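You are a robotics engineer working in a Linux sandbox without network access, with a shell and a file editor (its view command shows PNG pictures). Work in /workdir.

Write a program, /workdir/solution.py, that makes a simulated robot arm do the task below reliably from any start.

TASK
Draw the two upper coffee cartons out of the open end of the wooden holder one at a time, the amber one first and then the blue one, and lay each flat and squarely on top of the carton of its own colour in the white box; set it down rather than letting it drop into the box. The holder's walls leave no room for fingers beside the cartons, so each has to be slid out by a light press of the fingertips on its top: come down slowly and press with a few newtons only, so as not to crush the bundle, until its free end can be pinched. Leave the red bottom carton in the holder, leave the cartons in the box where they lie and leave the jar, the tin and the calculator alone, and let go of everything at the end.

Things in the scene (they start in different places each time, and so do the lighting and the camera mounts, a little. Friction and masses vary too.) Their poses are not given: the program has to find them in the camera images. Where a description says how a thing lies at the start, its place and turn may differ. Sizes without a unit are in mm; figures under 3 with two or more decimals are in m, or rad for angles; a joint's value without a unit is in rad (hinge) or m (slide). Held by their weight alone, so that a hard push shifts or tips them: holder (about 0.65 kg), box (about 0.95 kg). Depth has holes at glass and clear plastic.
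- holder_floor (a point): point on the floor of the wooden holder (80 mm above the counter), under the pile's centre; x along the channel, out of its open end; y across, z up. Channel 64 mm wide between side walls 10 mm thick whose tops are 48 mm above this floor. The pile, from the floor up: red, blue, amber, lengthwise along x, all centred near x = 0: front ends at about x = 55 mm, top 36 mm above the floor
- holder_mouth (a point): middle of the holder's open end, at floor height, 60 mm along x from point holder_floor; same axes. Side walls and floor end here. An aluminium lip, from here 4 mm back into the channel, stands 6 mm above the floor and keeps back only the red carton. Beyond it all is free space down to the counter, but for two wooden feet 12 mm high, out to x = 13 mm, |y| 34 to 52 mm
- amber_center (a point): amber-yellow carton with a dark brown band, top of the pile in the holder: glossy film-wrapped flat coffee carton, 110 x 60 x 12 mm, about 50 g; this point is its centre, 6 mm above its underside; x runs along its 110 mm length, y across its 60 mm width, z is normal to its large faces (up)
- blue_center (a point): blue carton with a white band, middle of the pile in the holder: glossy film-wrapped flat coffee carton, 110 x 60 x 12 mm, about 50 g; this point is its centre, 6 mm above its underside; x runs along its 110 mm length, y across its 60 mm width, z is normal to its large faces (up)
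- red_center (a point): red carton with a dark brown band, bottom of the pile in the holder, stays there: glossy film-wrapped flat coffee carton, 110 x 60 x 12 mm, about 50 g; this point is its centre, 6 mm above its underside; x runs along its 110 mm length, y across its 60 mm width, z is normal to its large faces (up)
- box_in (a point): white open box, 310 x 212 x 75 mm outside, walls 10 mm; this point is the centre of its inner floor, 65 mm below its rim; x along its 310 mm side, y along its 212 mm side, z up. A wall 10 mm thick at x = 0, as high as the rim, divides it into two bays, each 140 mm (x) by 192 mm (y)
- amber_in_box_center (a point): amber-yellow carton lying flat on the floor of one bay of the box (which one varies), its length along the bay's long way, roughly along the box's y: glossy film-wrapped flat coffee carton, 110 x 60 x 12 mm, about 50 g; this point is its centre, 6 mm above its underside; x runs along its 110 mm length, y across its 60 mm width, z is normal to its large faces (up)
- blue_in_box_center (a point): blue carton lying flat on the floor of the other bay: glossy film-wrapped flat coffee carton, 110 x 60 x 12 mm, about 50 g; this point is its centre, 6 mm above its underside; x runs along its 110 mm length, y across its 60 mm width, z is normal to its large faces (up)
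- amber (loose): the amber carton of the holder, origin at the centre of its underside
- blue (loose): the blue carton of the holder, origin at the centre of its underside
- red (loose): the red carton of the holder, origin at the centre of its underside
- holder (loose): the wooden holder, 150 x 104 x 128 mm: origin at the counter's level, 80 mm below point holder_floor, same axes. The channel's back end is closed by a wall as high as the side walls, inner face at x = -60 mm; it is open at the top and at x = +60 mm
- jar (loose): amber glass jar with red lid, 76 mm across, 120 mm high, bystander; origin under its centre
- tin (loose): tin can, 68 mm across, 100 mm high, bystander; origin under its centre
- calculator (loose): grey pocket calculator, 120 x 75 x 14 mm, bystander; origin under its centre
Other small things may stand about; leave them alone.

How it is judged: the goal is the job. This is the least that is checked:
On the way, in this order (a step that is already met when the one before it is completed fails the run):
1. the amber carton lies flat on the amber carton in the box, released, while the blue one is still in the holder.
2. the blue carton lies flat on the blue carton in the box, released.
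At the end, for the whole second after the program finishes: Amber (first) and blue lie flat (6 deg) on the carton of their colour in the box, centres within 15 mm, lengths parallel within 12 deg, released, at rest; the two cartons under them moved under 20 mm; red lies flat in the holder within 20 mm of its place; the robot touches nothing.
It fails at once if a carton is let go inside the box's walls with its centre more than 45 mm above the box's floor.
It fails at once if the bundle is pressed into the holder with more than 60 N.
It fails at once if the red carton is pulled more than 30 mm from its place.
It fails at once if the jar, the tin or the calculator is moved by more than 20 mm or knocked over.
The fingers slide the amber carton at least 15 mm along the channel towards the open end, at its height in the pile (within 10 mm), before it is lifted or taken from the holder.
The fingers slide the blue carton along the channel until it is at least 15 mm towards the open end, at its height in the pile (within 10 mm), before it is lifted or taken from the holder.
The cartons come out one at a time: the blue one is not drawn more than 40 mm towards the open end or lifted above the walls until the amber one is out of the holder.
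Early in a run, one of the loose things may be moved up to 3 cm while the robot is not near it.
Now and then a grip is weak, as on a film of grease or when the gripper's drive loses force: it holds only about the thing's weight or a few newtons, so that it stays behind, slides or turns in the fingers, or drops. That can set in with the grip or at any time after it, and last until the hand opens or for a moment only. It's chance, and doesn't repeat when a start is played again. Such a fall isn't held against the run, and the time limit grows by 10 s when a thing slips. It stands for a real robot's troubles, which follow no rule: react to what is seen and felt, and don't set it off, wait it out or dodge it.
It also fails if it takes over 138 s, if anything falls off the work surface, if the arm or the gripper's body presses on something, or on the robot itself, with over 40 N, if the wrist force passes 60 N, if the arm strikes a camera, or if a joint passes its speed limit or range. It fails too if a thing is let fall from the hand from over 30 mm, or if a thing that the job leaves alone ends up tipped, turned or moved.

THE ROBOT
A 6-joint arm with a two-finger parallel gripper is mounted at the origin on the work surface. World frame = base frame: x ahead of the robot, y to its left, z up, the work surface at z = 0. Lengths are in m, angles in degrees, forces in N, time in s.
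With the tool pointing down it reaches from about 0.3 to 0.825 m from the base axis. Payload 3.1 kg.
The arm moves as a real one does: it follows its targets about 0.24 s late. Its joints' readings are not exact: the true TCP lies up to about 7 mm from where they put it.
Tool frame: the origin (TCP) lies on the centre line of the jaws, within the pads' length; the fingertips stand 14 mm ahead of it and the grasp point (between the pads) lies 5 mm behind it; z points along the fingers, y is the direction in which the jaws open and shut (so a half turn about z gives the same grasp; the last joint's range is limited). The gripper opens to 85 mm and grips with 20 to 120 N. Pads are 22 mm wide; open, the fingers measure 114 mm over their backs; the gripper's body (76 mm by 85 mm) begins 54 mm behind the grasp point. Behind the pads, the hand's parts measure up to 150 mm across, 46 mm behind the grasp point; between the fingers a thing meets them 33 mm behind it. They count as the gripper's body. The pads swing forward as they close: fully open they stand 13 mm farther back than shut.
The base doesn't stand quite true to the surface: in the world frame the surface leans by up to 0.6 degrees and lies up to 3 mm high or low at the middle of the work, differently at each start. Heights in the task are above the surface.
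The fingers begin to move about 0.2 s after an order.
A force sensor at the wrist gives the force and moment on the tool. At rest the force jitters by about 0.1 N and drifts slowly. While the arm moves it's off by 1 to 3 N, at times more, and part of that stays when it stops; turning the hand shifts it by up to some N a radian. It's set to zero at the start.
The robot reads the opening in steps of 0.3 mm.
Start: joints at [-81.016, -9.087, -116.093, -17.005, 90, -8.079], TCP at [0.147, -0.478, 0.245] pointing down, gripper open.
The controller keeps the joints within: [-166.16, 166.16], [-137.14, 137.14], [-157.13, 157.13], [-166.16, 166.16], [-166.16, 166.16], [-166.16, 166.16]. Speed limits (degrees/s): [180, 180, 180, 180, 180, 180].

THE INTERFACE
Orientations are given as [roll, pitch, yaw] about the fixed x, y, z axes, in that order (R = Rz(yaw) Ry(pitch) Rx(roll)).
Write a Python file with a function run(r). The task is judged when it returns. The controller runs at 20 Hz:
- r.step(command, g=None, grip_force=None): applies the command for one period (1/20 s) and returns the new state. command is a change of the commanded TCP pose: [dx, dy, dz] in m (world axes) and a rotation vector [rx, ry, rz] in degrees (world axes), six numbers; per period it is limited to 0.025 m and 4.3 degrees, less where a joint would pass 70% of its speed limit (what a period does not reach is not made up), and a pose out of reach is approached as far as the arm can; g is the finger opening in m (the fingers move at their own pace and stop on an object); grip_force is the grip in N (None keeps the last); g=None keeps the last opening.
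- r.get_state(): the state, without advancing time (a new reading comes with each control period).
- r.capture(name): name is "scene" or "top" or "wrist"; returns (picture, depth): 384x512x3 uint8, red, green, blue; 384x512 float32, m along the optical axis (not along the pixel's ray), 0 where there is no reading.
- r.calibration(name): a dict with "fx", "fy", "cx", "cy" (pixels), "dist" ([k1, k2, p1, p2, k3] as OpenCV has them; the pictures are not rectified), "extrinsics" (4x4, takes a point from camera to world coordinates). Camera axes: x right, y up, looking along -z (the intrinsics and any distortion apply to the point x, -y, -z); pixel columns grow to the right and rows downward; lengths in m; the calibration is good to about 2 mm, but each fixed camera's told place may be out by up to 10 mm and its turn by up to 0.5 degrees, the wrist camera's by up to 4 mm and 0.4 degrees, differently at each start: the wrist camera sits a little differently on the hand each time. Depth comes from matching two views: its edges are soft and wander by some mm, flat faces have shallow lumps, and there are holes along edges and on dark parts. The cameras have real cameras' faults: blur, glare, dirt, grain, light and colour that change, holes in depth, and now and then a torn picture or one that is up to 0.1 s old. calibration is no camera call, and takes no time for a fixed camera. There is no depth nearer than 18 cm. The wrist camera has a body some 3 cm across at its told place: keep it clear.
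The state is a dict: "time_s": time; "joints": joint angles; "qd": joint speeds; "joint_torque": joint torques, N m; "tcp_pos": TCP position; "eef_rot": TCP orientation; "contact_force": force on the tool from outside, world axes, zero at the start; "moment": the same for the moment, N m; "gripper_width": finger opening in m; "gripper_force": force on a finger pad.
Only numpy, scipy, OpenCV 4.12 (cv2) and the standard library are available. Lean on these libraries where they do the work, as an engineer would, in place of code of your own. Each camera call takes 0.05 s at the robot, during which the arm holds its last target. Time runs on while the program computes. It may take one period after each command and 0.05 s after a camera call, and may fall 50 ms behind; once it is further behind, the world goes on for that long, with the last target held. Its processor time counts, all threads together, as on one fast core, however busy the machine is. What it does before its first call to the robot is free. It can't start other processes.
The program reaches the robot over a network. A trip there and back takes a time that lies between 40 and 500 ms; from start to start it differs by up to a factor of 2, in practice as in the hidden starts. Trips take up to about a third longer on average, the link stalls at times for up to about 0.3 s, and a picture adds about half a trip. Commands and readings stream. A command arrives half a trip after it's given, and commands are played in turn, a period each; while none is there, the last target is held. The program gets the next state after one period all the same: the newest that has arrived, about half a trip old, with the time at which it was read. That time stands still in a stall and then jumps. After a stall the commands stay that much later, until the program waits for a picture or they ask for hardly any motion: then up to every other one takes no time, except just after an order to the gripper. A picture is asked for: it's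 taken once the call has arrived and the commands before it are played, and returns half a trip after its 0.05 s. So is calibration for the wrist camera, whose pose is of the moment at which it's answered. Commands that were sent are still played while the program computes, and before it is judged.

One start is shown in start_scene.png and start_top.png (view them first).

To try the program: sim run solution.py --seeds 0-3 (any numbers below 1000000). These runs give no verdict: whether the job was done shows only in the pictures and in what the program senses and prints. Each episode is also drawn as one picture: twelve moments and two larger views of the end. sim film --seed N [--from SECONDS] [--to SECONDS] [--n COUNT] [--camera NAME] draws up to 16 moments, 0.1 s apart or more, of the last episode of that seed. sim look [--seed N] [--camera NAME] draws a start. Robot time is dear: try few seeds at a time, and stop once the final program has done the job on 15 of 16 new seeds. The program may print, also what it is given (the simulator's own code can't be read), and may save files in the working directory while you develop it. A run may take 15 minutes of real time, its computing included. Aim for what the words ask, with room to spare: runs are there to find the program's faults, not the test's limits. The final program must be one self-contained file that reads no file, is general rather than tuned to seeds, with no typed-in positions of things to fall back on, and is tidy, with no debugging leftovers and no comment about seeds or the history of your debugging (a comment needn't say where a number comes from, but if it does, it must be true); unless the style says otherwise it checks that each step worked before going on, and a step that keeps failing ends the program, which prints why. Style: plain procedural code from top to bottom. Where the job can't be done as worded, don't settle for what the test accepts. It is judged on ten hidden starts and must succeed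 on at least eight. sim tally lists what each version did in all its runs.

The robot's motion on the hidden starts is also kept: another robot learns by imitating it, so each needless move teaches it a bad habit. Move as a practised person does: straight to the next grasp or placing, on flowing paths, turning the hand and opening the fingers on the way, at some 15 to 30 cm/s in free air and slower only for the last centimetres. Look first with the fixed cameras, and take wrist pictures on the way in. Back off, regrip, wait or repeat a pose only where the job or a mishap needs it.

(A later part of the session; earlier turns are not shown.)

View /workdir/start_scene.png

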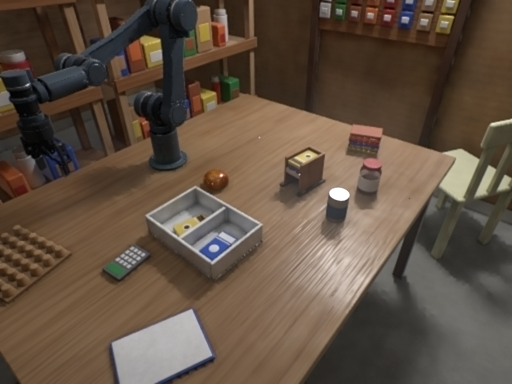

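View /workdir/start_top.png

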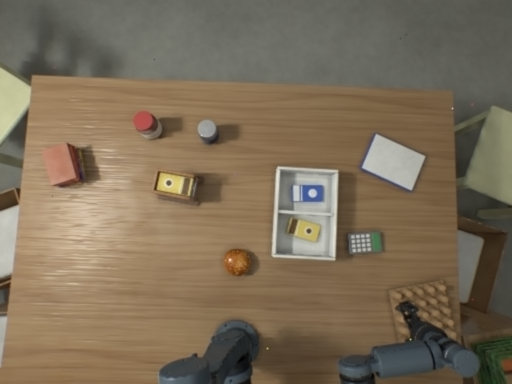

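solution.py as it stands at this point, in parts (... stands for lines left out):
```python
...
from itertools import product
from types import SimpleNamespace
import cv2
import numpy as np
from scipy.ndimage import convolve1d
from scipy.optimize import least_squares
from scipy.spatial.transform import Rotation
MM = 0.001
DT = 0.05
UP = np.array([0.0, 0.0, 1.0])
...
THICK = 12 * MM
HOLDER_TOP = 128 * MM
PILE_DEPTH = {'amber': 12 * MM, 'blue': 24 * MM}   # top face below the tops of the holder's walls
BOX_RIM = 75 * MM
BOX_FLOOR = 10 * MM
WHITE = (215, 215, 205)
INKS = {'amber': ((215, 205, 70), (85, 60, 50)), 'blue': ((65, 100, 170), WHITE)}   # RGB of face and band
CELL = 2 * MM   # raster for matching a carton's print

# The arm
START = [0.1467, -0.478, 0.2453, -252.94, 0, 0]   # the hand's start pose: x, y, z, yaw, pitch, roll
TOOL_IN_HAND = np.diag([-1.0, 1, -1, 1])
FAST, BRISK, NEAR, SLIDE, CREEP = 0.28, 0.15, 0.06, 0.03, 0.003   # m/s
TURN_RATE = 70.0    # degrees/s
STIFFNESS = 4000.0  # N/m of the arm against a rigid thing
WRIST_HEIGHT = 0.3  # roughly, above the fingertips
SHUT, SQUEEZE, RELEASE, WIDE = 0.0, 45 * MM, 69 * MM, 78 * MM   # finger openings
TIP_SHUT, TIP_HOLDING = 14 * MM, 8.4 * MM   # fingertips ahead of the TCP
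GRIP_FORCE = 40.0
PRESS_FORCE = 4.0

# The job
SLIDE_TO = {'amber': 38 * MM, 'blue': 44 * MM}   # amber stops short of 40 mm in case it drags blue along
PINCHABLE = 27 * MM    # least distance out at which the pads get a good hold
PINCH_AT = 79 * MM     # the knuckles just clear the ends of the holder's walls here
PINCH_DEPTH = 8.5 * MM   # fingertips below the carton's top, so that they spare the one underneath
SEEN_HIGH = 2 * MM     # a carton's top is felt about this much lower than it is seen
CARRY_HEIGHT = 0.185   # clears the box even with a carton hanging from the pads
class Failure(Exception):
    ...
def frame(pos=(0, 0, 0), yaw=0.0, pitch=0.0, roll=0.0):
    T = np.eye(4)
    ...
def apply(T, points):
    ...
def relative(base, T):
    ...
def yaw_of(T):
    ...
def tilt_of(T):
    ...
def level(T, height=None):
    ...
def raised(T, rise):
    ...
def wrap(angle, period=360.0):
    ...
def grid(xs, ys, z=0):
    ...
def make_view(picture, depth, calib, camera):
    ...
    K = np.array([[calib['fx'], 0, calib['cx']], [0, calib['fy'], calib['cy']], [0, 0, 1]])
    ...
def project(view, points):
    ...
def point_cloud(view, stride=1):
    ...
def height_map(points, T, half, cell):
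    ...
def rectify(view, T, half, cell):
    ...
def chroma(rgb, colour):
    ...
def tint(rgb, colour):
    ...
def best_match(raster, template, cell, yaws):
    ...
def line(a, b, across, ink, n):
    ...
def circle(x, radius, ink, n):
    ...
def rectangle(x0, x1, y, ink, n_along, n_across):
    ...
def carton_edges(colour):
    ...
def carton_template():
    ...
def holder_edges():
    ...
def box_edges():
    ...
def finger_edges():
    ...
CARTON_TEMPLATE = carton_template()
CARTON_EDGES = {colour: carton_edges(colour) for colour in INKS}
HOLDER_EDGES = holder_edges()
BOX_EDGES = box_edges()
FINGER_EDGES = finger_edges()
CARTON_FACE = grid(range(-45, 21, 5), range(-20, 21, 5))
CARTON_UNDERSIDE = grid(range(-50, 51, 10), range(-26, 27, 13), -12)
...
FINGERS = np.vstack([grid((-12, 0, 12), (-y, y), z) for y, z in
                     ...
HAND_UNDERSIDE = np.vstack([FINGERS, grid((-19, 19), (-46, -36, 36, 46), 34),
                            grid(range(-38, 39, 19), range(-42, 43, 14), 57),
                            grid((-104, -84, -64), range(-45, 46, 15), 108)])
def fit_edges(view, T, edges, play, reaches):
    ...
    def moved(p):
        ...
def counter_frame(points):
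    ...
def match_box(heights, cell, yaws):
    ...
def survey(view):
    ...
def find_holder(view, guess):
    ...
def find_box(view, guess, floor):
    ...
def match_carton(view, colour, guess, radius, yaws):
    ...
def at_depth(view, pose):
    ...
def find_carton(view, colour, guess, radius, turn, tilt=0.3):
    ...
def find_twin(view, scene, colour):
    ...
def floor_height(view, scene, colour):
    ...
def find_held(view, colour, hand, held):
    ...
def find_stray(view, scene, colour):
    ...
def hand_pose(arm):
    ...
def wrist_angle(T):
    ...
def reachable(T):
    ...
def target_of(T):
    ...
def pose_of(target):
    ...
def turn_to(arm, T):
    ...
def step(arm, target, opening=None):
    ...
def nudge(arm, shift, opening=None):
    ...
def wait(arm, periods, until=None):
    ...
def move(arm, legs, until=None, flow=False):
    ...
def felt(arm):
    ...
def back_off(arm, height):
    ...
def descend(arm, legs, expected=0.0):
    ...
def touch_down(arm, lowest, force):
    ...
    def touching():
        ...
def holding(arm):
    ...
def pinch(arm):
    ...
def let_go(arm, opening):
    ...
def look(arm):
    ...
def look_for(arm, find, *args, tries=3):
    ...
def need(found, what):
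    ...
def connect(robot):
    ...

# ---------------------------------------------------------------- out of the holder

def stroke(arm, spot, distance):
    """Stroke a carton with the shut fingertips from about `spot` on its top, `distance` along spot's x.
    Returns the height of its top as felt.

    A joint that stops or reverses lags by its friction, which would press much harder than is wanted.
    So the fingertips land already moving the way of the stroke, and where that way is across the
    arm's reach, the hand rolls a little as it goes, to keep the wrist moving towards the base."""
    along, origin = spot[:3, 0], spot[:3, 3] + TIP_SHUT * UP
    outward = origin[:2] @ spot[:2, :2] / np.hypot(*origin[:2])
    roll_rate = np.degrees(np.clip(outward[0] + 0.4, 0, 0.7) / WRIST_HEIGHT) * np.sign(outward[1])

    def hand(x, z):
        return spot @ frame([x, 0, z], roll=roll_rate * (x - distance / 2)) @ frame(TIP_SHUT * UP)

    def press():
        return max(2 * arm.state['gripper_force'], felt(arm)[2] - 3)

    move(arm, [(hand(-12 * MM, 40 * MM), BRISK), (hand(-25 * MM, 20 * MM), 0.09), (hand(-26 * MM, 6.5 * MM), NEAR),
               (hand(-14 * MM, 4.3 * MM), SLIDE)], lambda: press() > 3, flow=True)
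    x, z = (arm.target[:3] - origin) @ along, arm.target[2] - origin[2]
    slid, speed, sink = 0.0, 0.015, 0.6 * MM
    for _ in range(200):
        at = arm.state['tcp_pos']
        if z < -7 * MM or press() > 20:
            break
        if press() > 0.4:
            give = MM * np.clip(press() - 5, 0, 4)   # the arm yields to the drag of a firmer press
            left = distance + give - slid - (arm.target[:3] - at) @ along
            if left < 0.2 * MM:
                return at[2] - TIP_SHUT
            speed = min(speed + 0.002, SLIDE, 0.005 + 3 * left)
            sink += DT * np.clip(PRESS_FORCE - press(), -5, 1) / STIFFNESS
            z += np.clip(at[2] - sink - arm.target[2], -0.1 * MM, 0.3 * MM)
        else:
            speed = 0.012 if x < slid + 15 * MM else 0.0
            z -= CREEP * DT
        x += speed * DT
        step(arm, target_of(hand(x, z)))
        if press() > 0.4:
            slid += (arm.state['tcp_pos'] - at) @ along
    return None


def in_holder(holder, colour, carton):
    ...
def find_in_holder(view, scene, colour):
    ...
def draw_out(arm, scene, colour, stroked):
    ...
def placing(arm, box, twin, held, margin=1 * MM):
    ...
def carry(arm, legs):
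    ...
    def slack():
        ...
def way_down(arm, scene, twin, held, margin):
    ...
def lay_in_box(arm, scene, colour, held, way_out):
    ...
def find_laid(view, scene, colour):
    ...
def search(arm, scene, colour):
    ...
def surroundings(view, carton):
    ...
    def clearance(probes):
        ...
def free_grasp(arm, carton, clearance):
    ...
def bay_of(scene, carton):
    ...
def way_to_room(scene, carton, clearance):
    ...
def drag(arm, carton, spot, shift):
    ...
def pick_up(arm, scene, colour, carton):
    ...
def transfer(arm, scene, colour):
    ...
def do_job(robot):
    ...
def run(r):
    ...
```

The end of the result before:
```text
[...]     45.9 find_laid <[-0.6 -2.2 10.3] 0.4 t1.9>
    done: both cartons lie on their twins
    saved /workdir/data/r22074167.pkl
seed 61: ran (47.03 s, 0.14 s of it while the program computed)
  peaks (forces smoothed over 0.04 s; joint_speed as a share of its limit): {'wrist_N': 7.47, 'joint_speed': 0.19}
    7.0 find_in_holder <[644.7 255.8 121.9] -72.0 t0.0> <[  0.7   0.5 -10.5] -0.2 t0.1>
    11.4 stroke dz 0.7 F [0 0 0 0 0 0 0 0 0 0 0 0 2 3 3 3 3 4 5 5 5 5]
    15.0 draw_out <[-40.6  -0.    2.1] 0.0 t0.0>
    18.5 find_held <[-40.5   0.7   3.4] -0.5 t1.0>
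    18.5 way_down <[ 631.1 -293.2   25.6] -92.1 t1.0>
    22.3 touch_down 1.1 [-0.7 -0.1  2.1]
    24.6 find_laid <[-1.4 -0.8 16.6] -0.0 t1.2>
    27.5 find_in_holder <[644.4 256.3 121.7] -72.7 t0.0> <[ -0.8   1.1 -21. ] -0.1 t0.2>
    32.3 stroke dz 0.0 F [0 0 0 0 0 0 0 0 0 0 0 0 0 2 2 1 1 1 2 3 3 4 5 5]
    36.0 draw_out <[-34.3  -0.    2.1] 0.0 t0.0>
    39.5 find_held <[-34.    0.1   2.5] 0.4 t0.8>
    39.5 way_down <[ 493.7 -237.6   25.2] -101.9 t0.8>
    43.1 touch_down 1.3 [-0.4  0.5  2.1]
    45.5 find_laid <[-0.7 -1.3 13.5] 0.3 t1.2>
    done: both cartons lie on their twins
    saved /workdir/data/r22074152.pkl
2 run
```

```bash
cd /workdir && cat > lj.py <<'EOF'
import pickle,numpy as np,sys
np.set_printoptions(precision=2,suppress=True,linewidth=200)
log,pics,cal=pickle.load(open(sys.argv[1],'rb'));a,b,k=float(sys.argv[2]),float(sys.argv[3]),int(sys.argv[4])
p=np.array([.1467,-.478,.2453])
for i,(c,g,s) in enumerate(log):
    p=p+c[:3]
    if a<=s['time_s']<=b and i%k==0: print('%.2f'%s['time_s'],'%.1f %.1f'%(p[2]*1000,s['tcp_pos'][2]*1000),'F %.1f'%(2*s['gripper_force']),np.array(s['joints'][:5]),np.array(s['qd'][:5]),np.array(s['joint_torque'][1:4]))
EOF
python3 lj.py data/r22074167.pkl 8.3 12.4 3; echo; python3 lj.py data/r22074152.pkl 8.6 12 3; echo;  python3 lj.py data/r22055378.pkl 38.8 42.8 3
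```

```text
8.35 130.9 147.1 F 0.0 [   6.14   -9.61 -131.96  -29.15   89.8 ] [  1.95   8.33  -4.17 -10.7   -3.21] [-5.57  9.96 -7.22]
8.51 130.5 138.7 F 0.0 [   6.23   -8.53 -132.6   -30.72   89.8 ] [ 0.14  5.09 -3.73 -8.76  0.15] [-5.85 10.08 -7.37]
8.67 130.0 134.2 F 0.0 [   6.11   -8.01 -133.13  -31.92   89.76] [-2.76  1.89 -3.2  -6.67 -0.78] [-5.74  9.86 -7.24]
8.78 129.6 132.7 F 0.0 [   5.75   -7.88 -133.45  -32.57   89.7 ] [-3.61  0.72 -2.75 -5.5  -0.29] [-5.53  9.76 -7.2 ]
8.97 129.1 131.3 F 0.0 [   5.11   -7.81 -133.89  -33.39   89.67] [-2.73  0.15 -1.79 -3.11 -0.02] [-5.33  9.69 -7.26]
9.10 128.7 130.7 F 0.0 [   4.8    -7.8  -134.1   -33.77   89.66] [-2.13  0.17 -1.48 -2.54  0.05] [-5.35  9.6  -7.24]
9.26 128.3 130.2 F 0.0 [   4.51   -7.78 -134.31  -34.16   89.66] [-1.66  0.04 -1.2  -2.27 -0.05] [-5.29  9.62 -7.19]
9.42 127.8 129.7 F 0.0 [   4.25   -7.76 -134.5   -34.52   89.66] [-1.63  0.2  -1.05 -2.16  0.1 ] [-5.28  9.63 -7.27]
9.57 127.4 129.2 F 0.0 [   4.01   -7.74 -134.68  -34.86   89.66] [-1.54  0.13 -1.14 -2.42 -0.15] [-5.25  9.59 -7.22]
9.70 126.9 128.8 F 0.0 [   3.8    -7.72 -134.83  -35.16   89.66] [-1.63  0.25 -1.13 -2.21 -0.05] [-5.36  9.54 -7.22]
9.86 126.5 128.3 F 0.0 [   3.54   -7.7  -135.01  -35.52   89.66] [-1.55  0.11 -1.21 -2.26 -0.07] [-5.26  9.54 -7.25]
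10.02 126.0 127.8 F 0.0 [   3.29   -7.67 -135.19  -35.87   89.66] [-1.68  0.3  -1.17 -2.27 -0.03] [-5.19  9.51 -7.21]
10.14 125.6 127.5 F 0.0 [   3.09   -7.65 -135.33  -36.16   89.66] [-1.65  0.08 -1.   -2.3   0.09] [-5.22  9.44 -7.26]
10.21 125.1 127.3 F 0.0 [   2.98   -7.63 -135.41  -36.31   89.66] [-1.57  0.23 -0.98 -2.11  0.02] [-5.13  9.48 -7.32]
10.47 124.7 127.0 F 2.5 [   2.58   -7.6  -135.66  -36.93   89.8 ] [-1.49  0.23 -0.88 -2.51  0.13] [-4.3   8.49 -6.75]
10.61 125.6 126.9 F 4.7 [   2.39   -7.58 -135.78  -37.23   89.83] [-0.91  0.02 -0.56 -1.45  0.16] [-3.52  7.7  -6.33]
10.75 126.4 126.9 F 6.6 [   2.28   -7.57 -135.85  -37.4    89.84] [-0.77  0.16 -0.47 -1.48  0.13] [-2.88  7.09 -5.93]
10.91 126.4 126.9 F 7.7 [   2.11   -7.55 -135.95  -37.68   89.87] [-1.45  0.22 -0.75 -2.03  0.27] [-2.46  6.56 -5.65]
11.07 126.6 126.9 F 9.4 [   1.88   -7.53 -136.08  -38.03   89.91] [-1.41  0.17 -0.73 -2.35  0.16] [-1.97  6.08 -5.39]
11.21 126.8 126.9 F 10.1 [   1.66   -7.53 -136.19  -38.29   89.96] [-1.81 -0.02 -0.76 -1.51  0.41] [-4.18  5.86 -5.22]
11.36 126.9 126.9 F 12.6 [   1.35   -7.53 -136.3   -38.52   90.03] [-2.28 -0.12 -0.91 -1.43  0.83] [-9.91  5.39 -5.06]
11.51 127.1 126.8 F 14.9 [   0.94   -7.54 -136.45  -38.86   90.09] [-2.98 -0.12 -1.28 -2.71 -0.25] [-13.63   4.9   -4.89]
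11.65 127.3 126.8 F 15.2 [   0.45   -7.56 -136.66  -39.3    90.18] [-3.38 -0.5  -1.91 -3.25 -0.36] [-13.78   4.86  -4.88]
11.78 127.5 126.9 F 12.3 [  -0.07   -7.58 -136.87  -39.76   90.17] [-4.15 -0.32 -1.62 -3.53  2.06] [-14.93   4.84  -4.7 ]
11.95 127.8 126.9 F 11.6 [  -0.79   -7.62 -137.18  -40.4    90.3 ] [-4.12 -0.14 -1.62 -3.68  0.47] [-15.14   4.94  -4.85]
12.10 130.2 126.9 F 11.1 [  -1.39   -7.64 -137.43  -40.93   90.38] [-3.67 -0.03 -1.25 -3.3   0.57] [-15.41   5.16  -4.88]
12.26 136.8 126.9 F 10.6 [  -1.88   -7.65 -137.63  -41.36   90.45] [-2.56 -0.04 -1.19 -2.17  0.42] [-15.61   5.33  -4.98]
12.38 145.6 126.9 F 10.1 [  -2.16   -7.66 -137.74  -41.59   90.49] [-1.8  -0.03 -0.51 -1.29  0.13] [-15.83   5.37  -5.09]

8.68 128.2 145.2 F 0.0 [ 18.68  30.83 -84.43 -22.81  90.31] [ 1.01  5.67 -2.06 -6.04  0.18] [-21.42  10.91  -7.26]
8.84 127.7 136.0 F 0.0 [ 18.78  31.58 -84.84 -23.83  90.23] [-0.46  3.18 -2.86 -5.86 -1.1 ] [-21.88  10.92  -7.26]
8.98 127.3 131.7 F 0.0 [ 18.77  31.86 -85.25 -24.62  90.14] [-0.14  0.97 -3.04 -5.24 -0.44] [-21.78  10.8   -7.24]
9.14 126.8 129.5 F 0.0 [ 18.52  31.9  -85.72 -25.36  90.07] [-2.71  0.04 -2.77 -4.24 -0.31] [-21.84  10.64  -7.27]
9.28 126.4 128.1 F 0.0 [ 18.2   31.9  -86.05 -25.84  90.03] [-1.98  0.06 -1.93 -2.84 -0.38] [-23.54  10.7   -7.17]
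9.43 125.9 127.2 F 0.0 [ 17.96  31.9  -86.3  -26.18  90.01] [-1.34 -0.01 -1.43 -2.23  0.07] [-25.54  10.64  -7.2 ]
9.58 125.5 126.2 F 0.0 [ 17.77  31.9  -86.53 -26.51  90.  ] [-1.1  -0.13 -1.39 -1.7  -0.1 ] [-28.5   10.6   -7.22]
9.73 125.0 125.4 F 0.0 [ 17.62  31.9  -86.73 -26.79  89.99] [-0.93 -0.01 -1.34 -1.79 -0.1 ] [-31.92  10.5   -7.21]
9.88 124.6 124.7 F 0.0 [ 17.47  31.9  -86.91 -27.06  89.99] [-0.93 -0.11 -1.34 -1.89 -0.06] [-35.63  10.53  -7.21]
10.03 124.1 124.3 F 1.7 [ 17.33  31.89 -87.09 -27.37  90.02] [-0.79 -0.27 -1.09 -1.9   0.01] [-40.47   9.74  -6.84]
10.17 123.8 124.3 F 3.1 [ 17.22  31.86 -87.24 -27.64  90.03] [-1.02 -0.62 -1.3  -1.44 -0.24] [-42.17   9.14  -6.49]
10.33 123.6 124.3 F 2.7 [ 17.04  31.77 -87.47 -27.92  90.  ] [-1.16 -0.49 -1.44 -1.87 -1.27] [-42.32   9.36  -6.68]
10.47 123.6 124.3 F 2.8 [ 16.88  31.71 -87.66 -28.17  89.98] [-0.97 -0.38 -1.33 -2.02 -0.03] [-42.14   9.25  -6.56]
10.64 123.5 124.2 F 3.3 [ 16.69  31.64 -87.88 -28.51  89.99] [-1.37 -0.5  -1.33 -2.34 -0.09] [-41.74   9.03  -6.44]
10.77 123.5 124.2 F 3.9 [ 16.51  31.58 -88.09 -28.81  89.99] [-1.52 -0.52 -1.86 -2.65  0.01] [-41.24   8.78  -6.36]
10.93 123.4 124.2 F 4.5 [ 16.19  31.48 -88.43 -29.3   89.99] [-2.31 -0.56 -2.12 -3.26 -0.02] [-40.58   8.46  -6.18]
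11.08 123.4 124.2 F 5.2 [ 15.84  31.36 -88.78 -29.8   90.  ] [-2.48 -0.84 -2.49 -3.53 -0.02] [-39.95   8.23  -6.06]
11.24 123.5 124.2 F 5.3 [ 15.46  31.24 -89.17 -30.35  90.  ] [-2.36 -0.65 -2.3  -3.5  -0.13] [-39.79   8.09  -5.94]
11.38 123.5 124.2 F 5.4 [ 15.11  31.14 -89.5  -30.84  89.99] [-2.21 -0.75 -2.24 -3.19  0.11] [-39.62   8.12  -6.09]
11.54 123.8 124.2 F 5.4 [ 14.78  31.05 -89.8  -31.28  90.  ] [-1.75 -0.42 -1.62 -2.2  -0.1 ] [-39.65   8.18  -6.05]
11.69 126.2 124.2 F 5.4 [ 14.57  30.99 -90.   -31.57  90.  ] [-1.12 -0.3  -1.03 -1.47  0.04] [-39.54   8.06  -6.06]
11.83 132.8 124.2 F 5.3 [ 14.43  30.95 -90.13 -31.76  89.99] [-0.78 -0.28 -0.67 -0.95 -0.15] [-39.58   8.1   -6.08]
11.98 141.8 124.2 F 4.7 [ 14.35  30.92 -90.19 -31.83  89.99] [-0.43 -0.08 -0.19  0.24 -0.08] [-39.99   8.3   -5.87]

38.81 115.2 120.4 F 0.0 [ 18.78  31.84 -88.97 -30.8   90.12] [-0.11  1.61 -1.63 -3.28 -0.63] [-21.42  10.47  -7.28]
38.94 114.8 118.4 F 0.0 [ 18.53  31.97 -89.15 -31.13  90.07] [-2.64  0.53 -1.21 -1.81 -0.4 ] [-21.15  10.3   -7.34]
39.12 114.3 117.1 F 0.0 [ 18.13  32.02 -89.31 -31.34  90.03] [-1.96  0.32 -0.69 -0.84 -0.11] [-21.07  10.32  -7.23]
39.26 113.9 116.5 F 0.0 [ 17.91  32.04 -89.39 -31.44  90.02] [-1.27  0.14 -0.48 -0.73 -0.04] [-21.05  10.27  -7.23]
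39.42 113.4 115.9 F 0.0 [ 17.71  32.06 -89.47 -31.54  90.01] [-1.05  0.14 -0.43 -0.7  -0.11] [-20.96  10.19  -7.26]
39.56 113.0 115.4 F 0.0 [ 17.57  32.07 -89.53 -31.61  90.  ] [-0.96  0.07 -0.44 -0.6  -0.1 ] [-20.94  10.27  -7.34]
39.71 112.5 115.0 F 0.0 [ 17.42  32.09 -89.59 -31.69  90.  ] [-0.94  0.07 -0.36 -0.45  0.01] [-20.99  10.21  -7.25]
39.86 112.1 114.5 F 0.0 [ 17.27  32.11 -89.66 -31.76  90.  ] [-1.06  0.06 -0.46 -0.65 -0.11] [-20.91  10.25  -7.29]
40.02 111.6 114.0 F 0.0 [ 17.11  32.12 -89.72 -31.84  90.  ] [-1.06  0.09 -0.47 -0.42 -0.04] [-20.9   10.2   -7.36]
40.17 111.2 113.6 F 0.0 [ 16.97  32.14 -89.78 -31.92  90.  ] [-0.9   0.09 -0.35 -0.4  -0.07] [-21.02  10.24  -7.25]
40.31 110.7 113.2 F 0.0 [ 16.83  32.15 -89.83 -31.99  90.  ] [-0.94  0.15 -0.47 -0.52  0.1 ] [-20.92  10.15  -7.22]
40.47 110.3 112.7 F 0.0 [ 16.67  32.17 -89.89 -32.06  90.  ] [-1.01  0.15 -0.3  -0.58 -0.15] [-20.92  10.16  -7.24]
40.59 109.8 112.3 F 0.0 [ 16.55  32.19 -89.94 -32.12  90.  ] [-1.09  0.12 -0.43 -0.47  0.07] [-20.9   10.19  -7.32]
40.77 109.8 112.2 F 1.3 [ 16.38  32.19 -89.99 -32.24  90.07] [-1.04  0.1  -0.44 -0.66  0.4 ] [-20.09   9.57  -6.94]
40.89 110.7 112.2 F 2.8 [ 16.27  32.19 -90.01 -32.31  90.04] [-1.   -0.03 -0.21 -0.66 -0.06] [-19.41   9.04  -6.65]
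41.07 110.8 112.2 F 5.2 [ 16.11  32.2  -90.06 -32.41  90.05] [-0.94  0.11 -0.27 -0.56  0.06] [-18.01   8.08  -6.1 ]
41.19 110.9 112.2 F 6.2 [ 15.99  32.2  -90.08 -32.47  90.06] [-0.99 -0.16 -0.16 -0.2  -0.05] [-18.11   7.63  -5.84]
41.37 111.0 112.2 F 6.9 [ 15.79  32.19 -90.09 -32.48  90.06] [-1.45 -0.07 -0.06 -0.09 -0.03] [-21.64   7.35  -5.29]
41.52 111.0 112.2 F 7.9 [ 15.55  32.19 -90.1  -32.49  90.06] [-1.71  0.09 -0.05 -0.12  0.11] [-23.79   6.9   -4.89]
41.67 111.2 112.2 F 9.4 [ 15.25  32.18 -90.12 -32.5   90.07] [-2.05 -0.13 -0.23 -0.06  0.08] [-25.72   6.35  -4.91]
41.82 111.4 112.1 F 11.0 [ 14.91  32.17 -90.14 -32.5   90.08] [-2.4   0.03 -0.27  0.02 -0.08] [-27.49   5.68  -4.95]
41.97 111.6 112.1 F 12.5 [ 14.56  32.16 -90.16 -32.51  90.09] [-2.38  0.05 -0.13  0.15  0.09] [-29.21   5.13  -5.04]
42.12 111.7 112.1 F 13.4 [ 14.2   32.15 -90.19 -32.56  90.09] [-2.26 -0.08 -0.16 -0.17 -0.05] [-30.81   4.87  -4.39]
42.27 111.9 112.1 F 15.9 [ 13.87  32.14 -90.21 -32.56  90.11] [-2.12 -0.1   0.04  0.15 -0.  ] [-32.36   4.69  -4.22]
42.42 112.1 112.1 F 14.7 [ 13.51  32.12 -90.23 -32.56  90.1 ] [-2.76  0.04 -0.11  0.07 -0.27] [-32.41   4.71  -4.16]
42.56 112.7 112.1 F 14.2 [ 13.19  32.11 -90.25 -32.56  90.1 ] [-2.06  0.03 -0.25 -0.01 -0.01] [-32.8    4.79  -3.88]
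42.70 116.4 112.1 F 13.7 [ 12.96  32.1  -90.26 -32.56  90.1 ] [-1.37 -0.12 -0.05 -0.02  0.01] [-33.29   4.98  -3.66]
```

```bash
cd /workdir && cat > e.py <<'EOF'
exec(open('ed.py').read())
between("    A joint that stops or reverses lags","    def hand(x, z):",'''    A shoulder that stops or reverses lags by its friction, which would press much harder than is wanted.
    So the fingertips land already moving the way of the stroke, and where that way is across the
    arm's reach, the hand rolls a little as it goes, to keep the wrist moving outwards or inwards."""
    along, origin = spot[:3, 0], spot[:3, 3] + TIP_SHUT * UP
    outward, side = origin[:2] @ spot[:2, :2] / np.hypot(*origin[:2])
    lacking = max(0.18 - outward, 0) if outward > -0.15 else min(-0.38 - outward, 0)
    roll_rate = -np.degrees(lacking / WRIST_LEVER) * np.sign(side)

''')
rep("WRIST_HEIGHT = 0.3  # roughly, above the fingertips","WRIST_LEVER = 0.18  # m of reach that the shoulder makes up per radian of the hand's roll")
save()
EOF
python3 e.py; cat solution.py harness.py > dev.py; sim run dev.py --seeds 60-63 | grep -E "seed|peaks|stroke|draw_out|holder|laid|done|stop|WEAK|saved"| grep -v drawn
```

```text
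seed 60: ran (47.16 s, 0.21 s of it while the program computed)
  peaks (forces smoothed over 0.04 s; joint_speed as a share of its limit): {'wrist_N': 9.56, 'joint_speed': 0.3}
    6.7 find_in_holder <[436.6  80.4 125.5] -76.9 t0.0> <[  0.7   0.2 -10.9] -0.3 t0.1>
    11.7 stroke dz 0.3 F [0 0 0 0 0 0 0 0 0 0 0 0 0 0 0 0 0 1 3 4 6 7 6 5 6 6]
    15.4 draw_out <[-45.6  -0.    2.1] 0.0 t0.0>
    24.7 find_laid <[-1.8 -1.4 16.2] 0.1 t0.3>
    27.2 find_in_holder <[435.1  79.9 126.2] -77.4 t0.0> <[ -0.2  -0.2 -23.3] -0.2 t0.1>
    32.6 stroke dz 0.0 F [0 0 0 0 0 0 0 0 0 0 0 0 0 0 0 0 0 0 1 4 6 7 6 5 5 6 6 6]
    36.2 draw_out <[-37.2  -0.    2.1] 0.0 t0.0>
    45.6 find_laid <[-0.2 -2.9 10.3] 0.2 t1.0>
    done: both cartons lie on their twins
    saved /workdir/data/r22085873.pkl
seed 61: ran (47.36 s, 0.23 s of it while the program computed)
  peaks (forces smoothed over 0.04 s; joint_speed as a share of its limit): {'wrist_N': 9.07, 'joint_speed': 0.21}
    7.0 find_in_holder <[644.7 255.8 122. ] -72.0 t0.0> <[  0.6   0.5 -10.5] -0.2 t0.1>
    12.0 stroke dz 0.7 F [0 0 0 0 0 0 0 0 0 0 0 0 0 0 0 0 1 2 4 6 5 5 5 5 5 5]
    15.0 draw_out <[-41.2  -0.    2.1] 0.0 t0.0>
    24.6 find_laid <[-1.5 -0.6 16.2] -0.0 t0.3>
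    27.6 find_in_holder <[645.2 256.7 121.8] -72.5 t0.0> <[ -0.7   1.1 -20.9] -0.0 t0.2>
    32.9 stroke dz 0.0 F [0 0 0 0 0 0 0 0 0 0 0 0 0 0 0 0 0 1 2 4 5 5 5 6 6 6 6 6]
    36.0 draw_out <[-35.2  -0.    2.1] 0.0 t0.0>
    45.8 find_laid <[ 0.2 -1.3 12.9] 0.4 t1.4>
    done: both cartons lie on their twins
    saved /workdir/data/r22085815.pkl
seed 62: ran (46.41 s, 0.17 s of it while the program computed)
  peaks (forces smoothed over 0.04 s; joint_speed as a share of its limit): {'wrist_N': 10.61, 'joint_speed': 0.24}
    6.7 find_in_holder <[539.2 188.9 126.9] -83.8 t0.0> <[ -0.3  -0.  -11.5] 0.3 t0.2>
    12.7 stroke dz -1.4 F [0 0 0 0 0 0 0 0 0 0 0 0 0 0 0 0 0 0 0 0 0 1 2 4 6 5 5 6 6 6 6 6 6]
    16.2 draw_out <[-40.4  -0.    2.1] 0.0 t0.0>
    24.9 find_laid <[-0.8 -1.4 18.8] 0.2 t0.6>
    27.2 find_in_holder <[536.2 185.5 124.1] -84.1 t0.0> <[  1.3   0.8 -21.3] 0.1 t0.1>
    32.6 stroke dz 0.0 F [0 0 0 0 0 0 0 0 0 0 0 0 0 0 0 0 0 0 1 2 4 6 5 5 5 5 5 5]
    36.2 draw_out <[-37.8  -0.    2.1] 0.0 t0.0>
    44.9 find_laid <[-0.  -2.   9.1] 0.9 t1.9>
    done: both cartons lie on their twins
    saved /workdir/data/r22086253.pkl
seed 63: ran (51.38 s, 0.17 s of it while the program computed)
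  peaks (forces smoothed over 0.04 s; joint_speed as a share of its limit): {'wrist_N': 9.01, 'joint_speed': 0.3}
    6.6 find_in_holder <[449.2 226.5 127.9] -96.0 t0.0> <[-0.5  0.8 -9.8] 0.5 t0.1>
    12.0 stroke dz -0.2 F [0 0 0 0 0 0 0 0 0 0 0 0 0 0 0 0 0 0 0 2 4 6 5 4 3 4 5 5]
    15.5 draw_out <[-39.1  -0.    2.1] 0.0 t0.0>
    25.1 find_laid <[-0.3 -1.  15.8] 0.3 t0.5>
    28.1 find_in_holder <[448.3 225.5 127.9] -96.2 t0.0> <[ -0.4   1.4 -21.4] -0.3 t0.0>
    33.5 stroke dz 0.0 F [0 0 0 0 0 0 0 0 0 0 0 0 0 0 0 0 0 1 2 4 6 4 4 5 5 5 5 5]
    36.6 draw_out <[-34.4  -0.    2.1] 0.0 t0.0>
    49.9 find_laid <[ 0.1 -1.1 10.9] -0.2 t0.8>
    done: both cartons lie on their twins
    WEAK 24 [(37.0, 3, 60), (37.1, 3, 60), (37.4, 3, 60), (37.6, 3, 60), (37.8, 3, 60), (38.0, 3, 60)]
    saved /workdir/data/r22087388.pkl
```

```bash
cd /workdir && md5sum solution.py; sim run solution.py --seeds 200-207 | grep -v printed; sim tally | tail -2
```

```text
b79c4cd1966f47a1db368c1f1ff721c8  solution.py
seed 200: ran (45.12 s, 0.06 s of it while the program computed)
  peaks (forces smoothed over 0.04 s; joint_speed as a share of its limit): {'wrist_N': 7.87, 'joint_speed': 0.4}
    done: both cartons lie on their twins
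seed 201: ran (46.51 s, 0.05 s of it while the program computed)
  peaks (forces smoothed over 0.04 s; joint_speed as a share of its limit): {'wrist_N': 7.74, 'joint_speed': 0.22}
    done: both cartons lie on their twins
seed 202: ran (49.62 s, 0.11 s of it while the program computed)
  peaks (forces smoothed over 0.04 s; joint_speed as a share of its limit): {'wrist_N': 11.56, 'joint_speed': 0.23}
    the fingers are not clear in the wrist picture; using the camera mount as told
    done: both cartons lie on their twins
seed 203: ran (48.8 s, 0.08 s of it while the program computed)
  peaks (forces smoothed over 0.04 s; joint_speed as a share of its limit): {'wrist_N': 11.92, 'joint_speed': 0.36}
    done: both cartons lie on their twins
seed 204: ran (51.46 s, 0.21 s of it while the program computed)
  peaks (forces smoothed over 0.04 s; joint_speed as a share of its limit): {'wrist_N': 10.25, 'joint_speed': 0.2}
    done: both cartons lie on their twins
seed 205: ran (48.51 s, 0.33 s of it while the program computed)
  peaks (forces smoothed over 0.04 s; joint_speed as a share of its limit): {'wrist_N': 11.0, 'joint_speed': 0.33}
    done: both cartons lie on their twins
seed 206: ran (42.58 s, 0.07 s of it while the program computed)
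  peaks (forces smoothed over 0.04 s; joint_speed as a share of its limit): {'wrist_N': 9.34, 'joint_speed': 0.25}
    done: both cartons lie on their twins
seed 207: ran (50.21 s, 0.09 s of it while the program computed)
  peaks (forces smoothed over 0.04 s; joint_speed as a share of its limit): {'wrist_N': 8.14, 'joint_speed': 0.4}
    done: both cartons lie on their twins
seed 200 drawn, picture: /workdir/pics/film_81_200.png
seed 201 drawn, picture: /workdir/pics/film_81_201.png
seed 202 drawn, picture: /workdir/pics/film_81_202.png
seed 203 drawn, picture: /workdir/pics/film_81_203.png
seed 204 drawn, picture: /workdir/pics/film_81_204.png
seed 205 drawn, picture: /workdir/pics/film_81_205.png
seed 206 drawn, picture: /workdir/pics/film_81_206.png
seed 207 drawn, picture: /workdir/pics/film_81_207.png
8 run
version 16, dev.py: 4 runs, on seeds 60-63; peak wrist force 11 N, highest fall 0 mm, largest shift of a thing to be left alone 3 mm
version 17, solution.py as it stands: 8 runs, on seeds 200-207; peak wrist force 12 N, highest fall 1 mm, largest shift of a thing to be left alone 2 mm
```

```bash
cd /workdir && sim run solution.py --seeds 208-215 | grep -v -E "printed|drawn"; sim tally | tail -1; python3 - <<'EOF'
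import cv2,glob,numpy as np
for k,rng in enumerate((range(200,208),range(208,216))):
    L=[]
    for s in rng:
        im=cv2.imread(sorted(glob.glob(f'pics/film_*_{s}.png'))[-1])[675:]
        im=cv2.resize(im,None,fx=.75,fy=.75,interpolation=cv2.INTER_AREA);cv2.putText(im,str(s),(5,45),0,.9,(0,255,0),2);L.append(im)
    cv2.imwrite(f'end{k}.png',np.vstack([np.hstack(L[i:i+2]) for i in range(0,8,2)]))
EOF
```

```text
seed 208: ran (46.48 s, 0.17 s of it while the program computed)
  peaks (forces smoothed over 0.04 s; joint_speed as a share of its limit): {'wrist_N': 8.46, 'joint_speed': 0.27}
    done: both cartons lie on their twins
seed 209: ran (48.64 s, 0.09 s of it while the program computed)
  peaks (forces smoothed over 0.04 s; joint_speed as a share of its limit): {'wrist_N': 7.81, 'joint_speed': 0.39}
    the grip has gone slack, taking it afresh
    done: both cartons lie on their twins
seed 210: ran (46.09 s, 0.07 s of it while the program computed)
  peaks (forces smoothed over 0.04 s; joint_speed as a share of its limit): {'wrist_N': 12.48, 'joint_speed': 0.34}
    done: both cartons lie on their twins
seed 211: ran (46.13 s, 0.07 s of it while the program computed)
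  peaks (forces smoothed over 0.04 s; joint_speed as a share of its limit): {'wrist_N': 8.09, 'joint_speed': 0.34}
    done: both cartons lie on their twins
seed 212: ran (45.33 s)
  peaks (forces smoothed over 0.04 s; joint_speed as a share of its limit): {'wrist_N': 7.48, 'joint_speed': 0.27}
    done: both cartons lie on their twins
seed 213: ran (45.73 s, 0.07 s of it while the program computed)
  peaks (forces smoothed over 0.04 s; joint_speed as a share of its limit): {'wrist_N': 7.16, 'joint_speed': 0.28}
    done: both cartons lie on their twins
seed 214: ran (47.47 s, 0.1 s of it while the program computed)
  peaks (forces smoothed over 0.04 s; joint_speed as a share of its limit): {'wrist_N': 12.64, 'joint_speed': 0.25}
    done: both cartons lie on their twins
seed 215: ran (43.88 s, 0.07 s of it while the program computed)
  peaks (forces smoothed over 0.04 s; joint_speed as a share of its limit): {'wrist_N': 9.15, 'joint_speed': 0.31}
    done: both cartons lie on their twins
8 run
version 17, solution.py as it stands: 16 runs, on seeds 200-215; peak wrist force 13 N, highest fall 1 mm, largest shift of a thing to be left alone 3 mm
```

View /workdir/end0.png

View /workdir/end1.png

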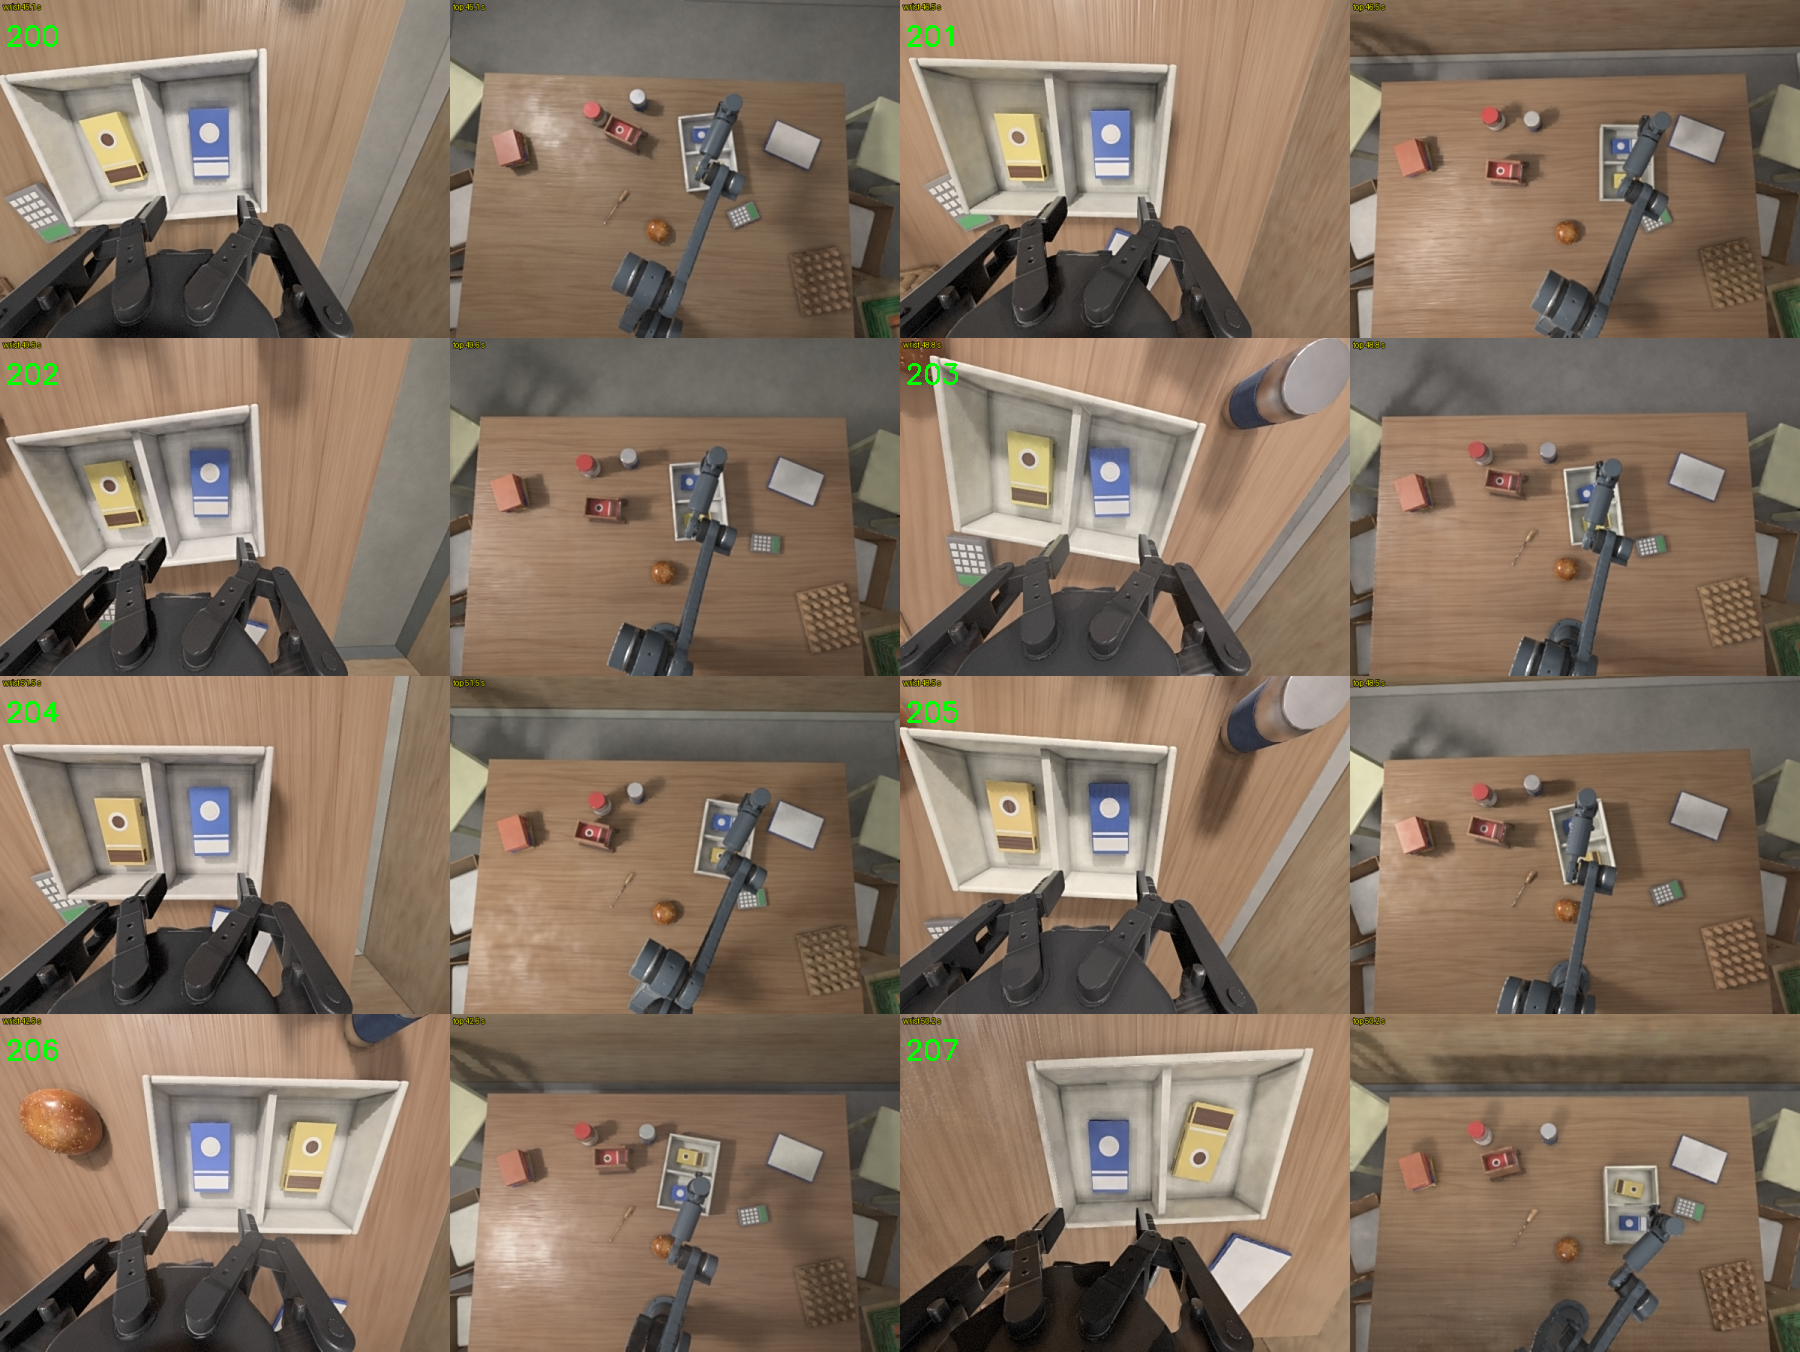

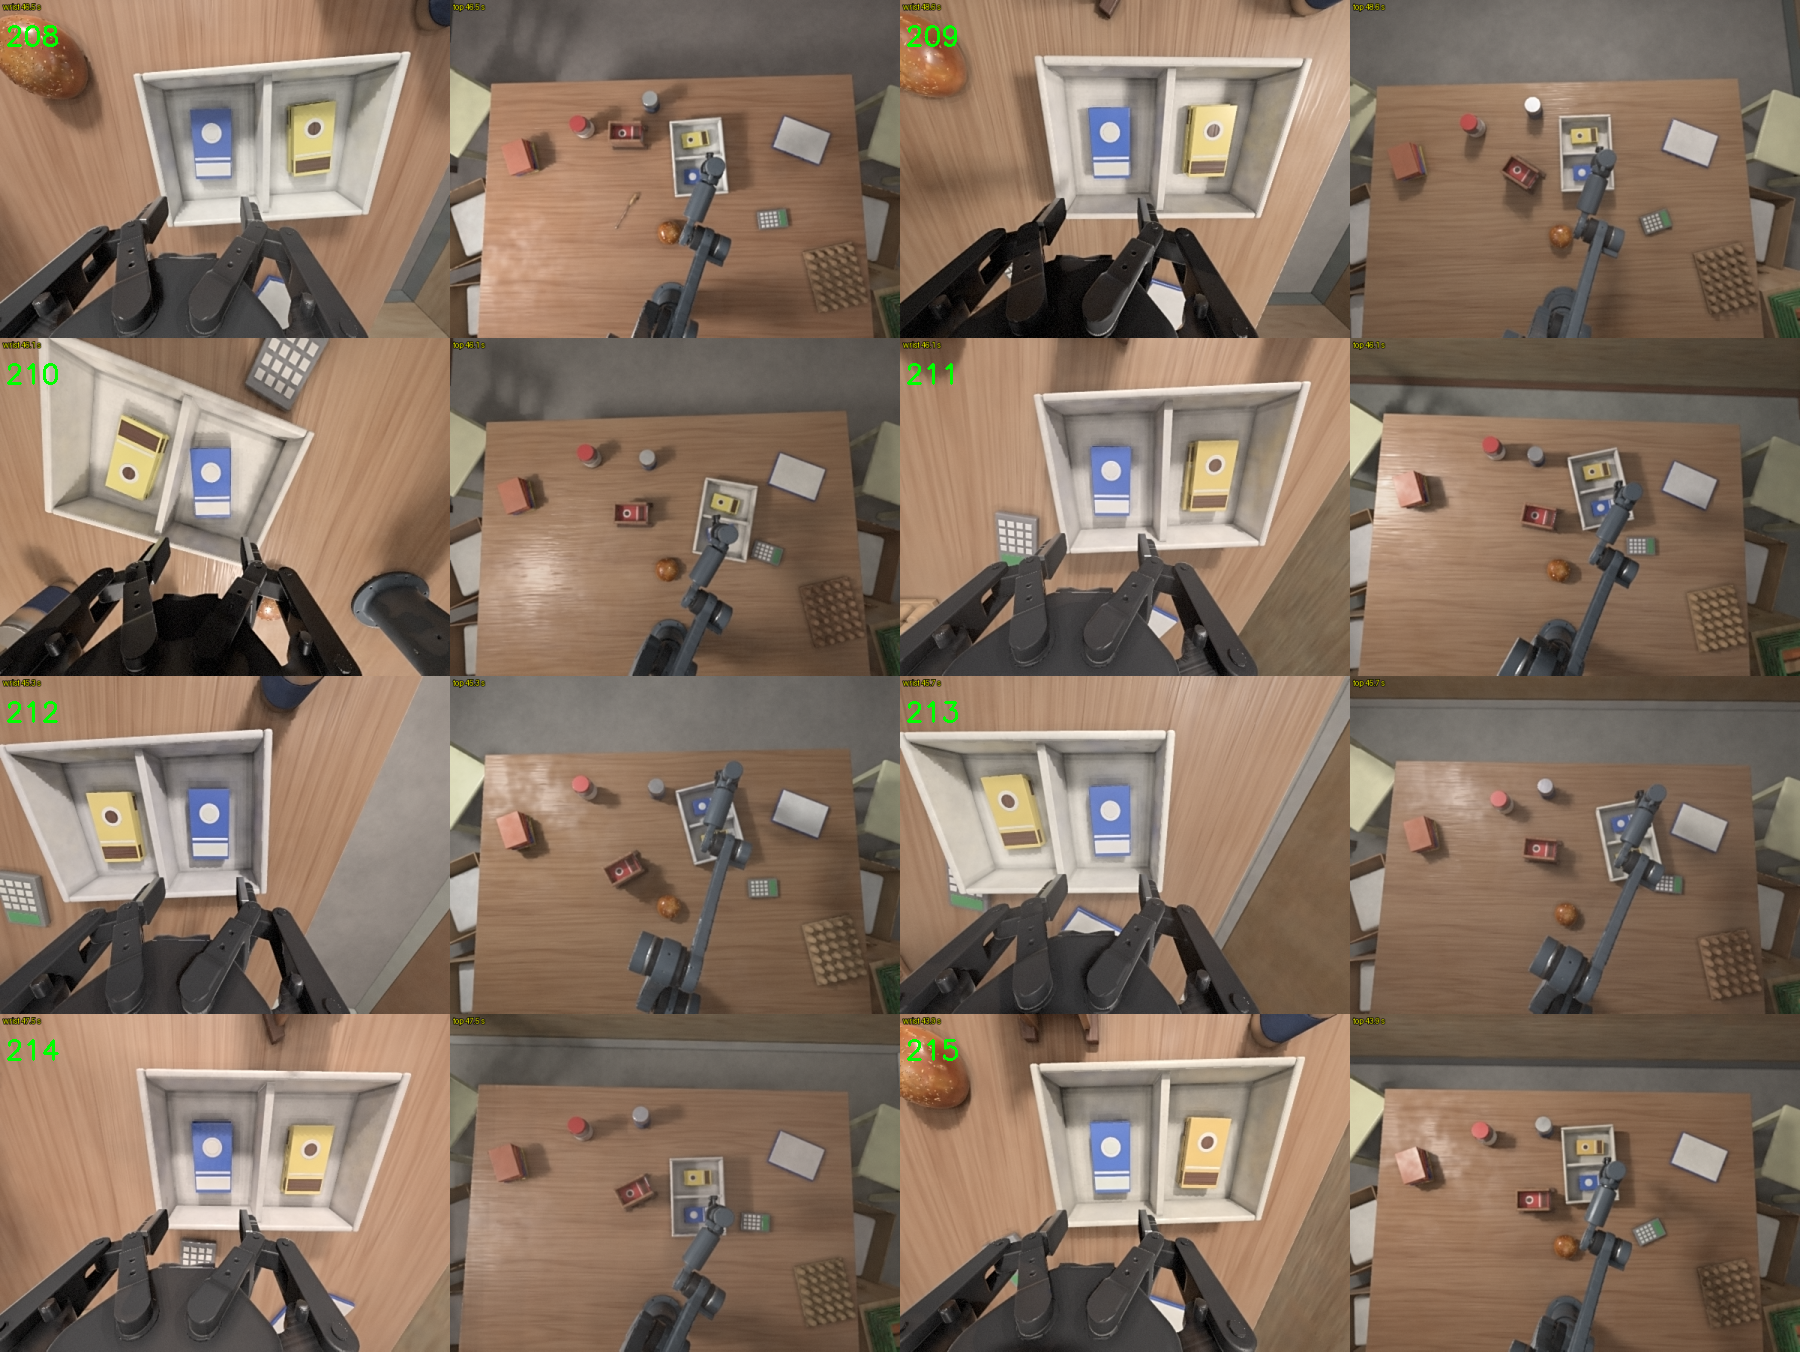

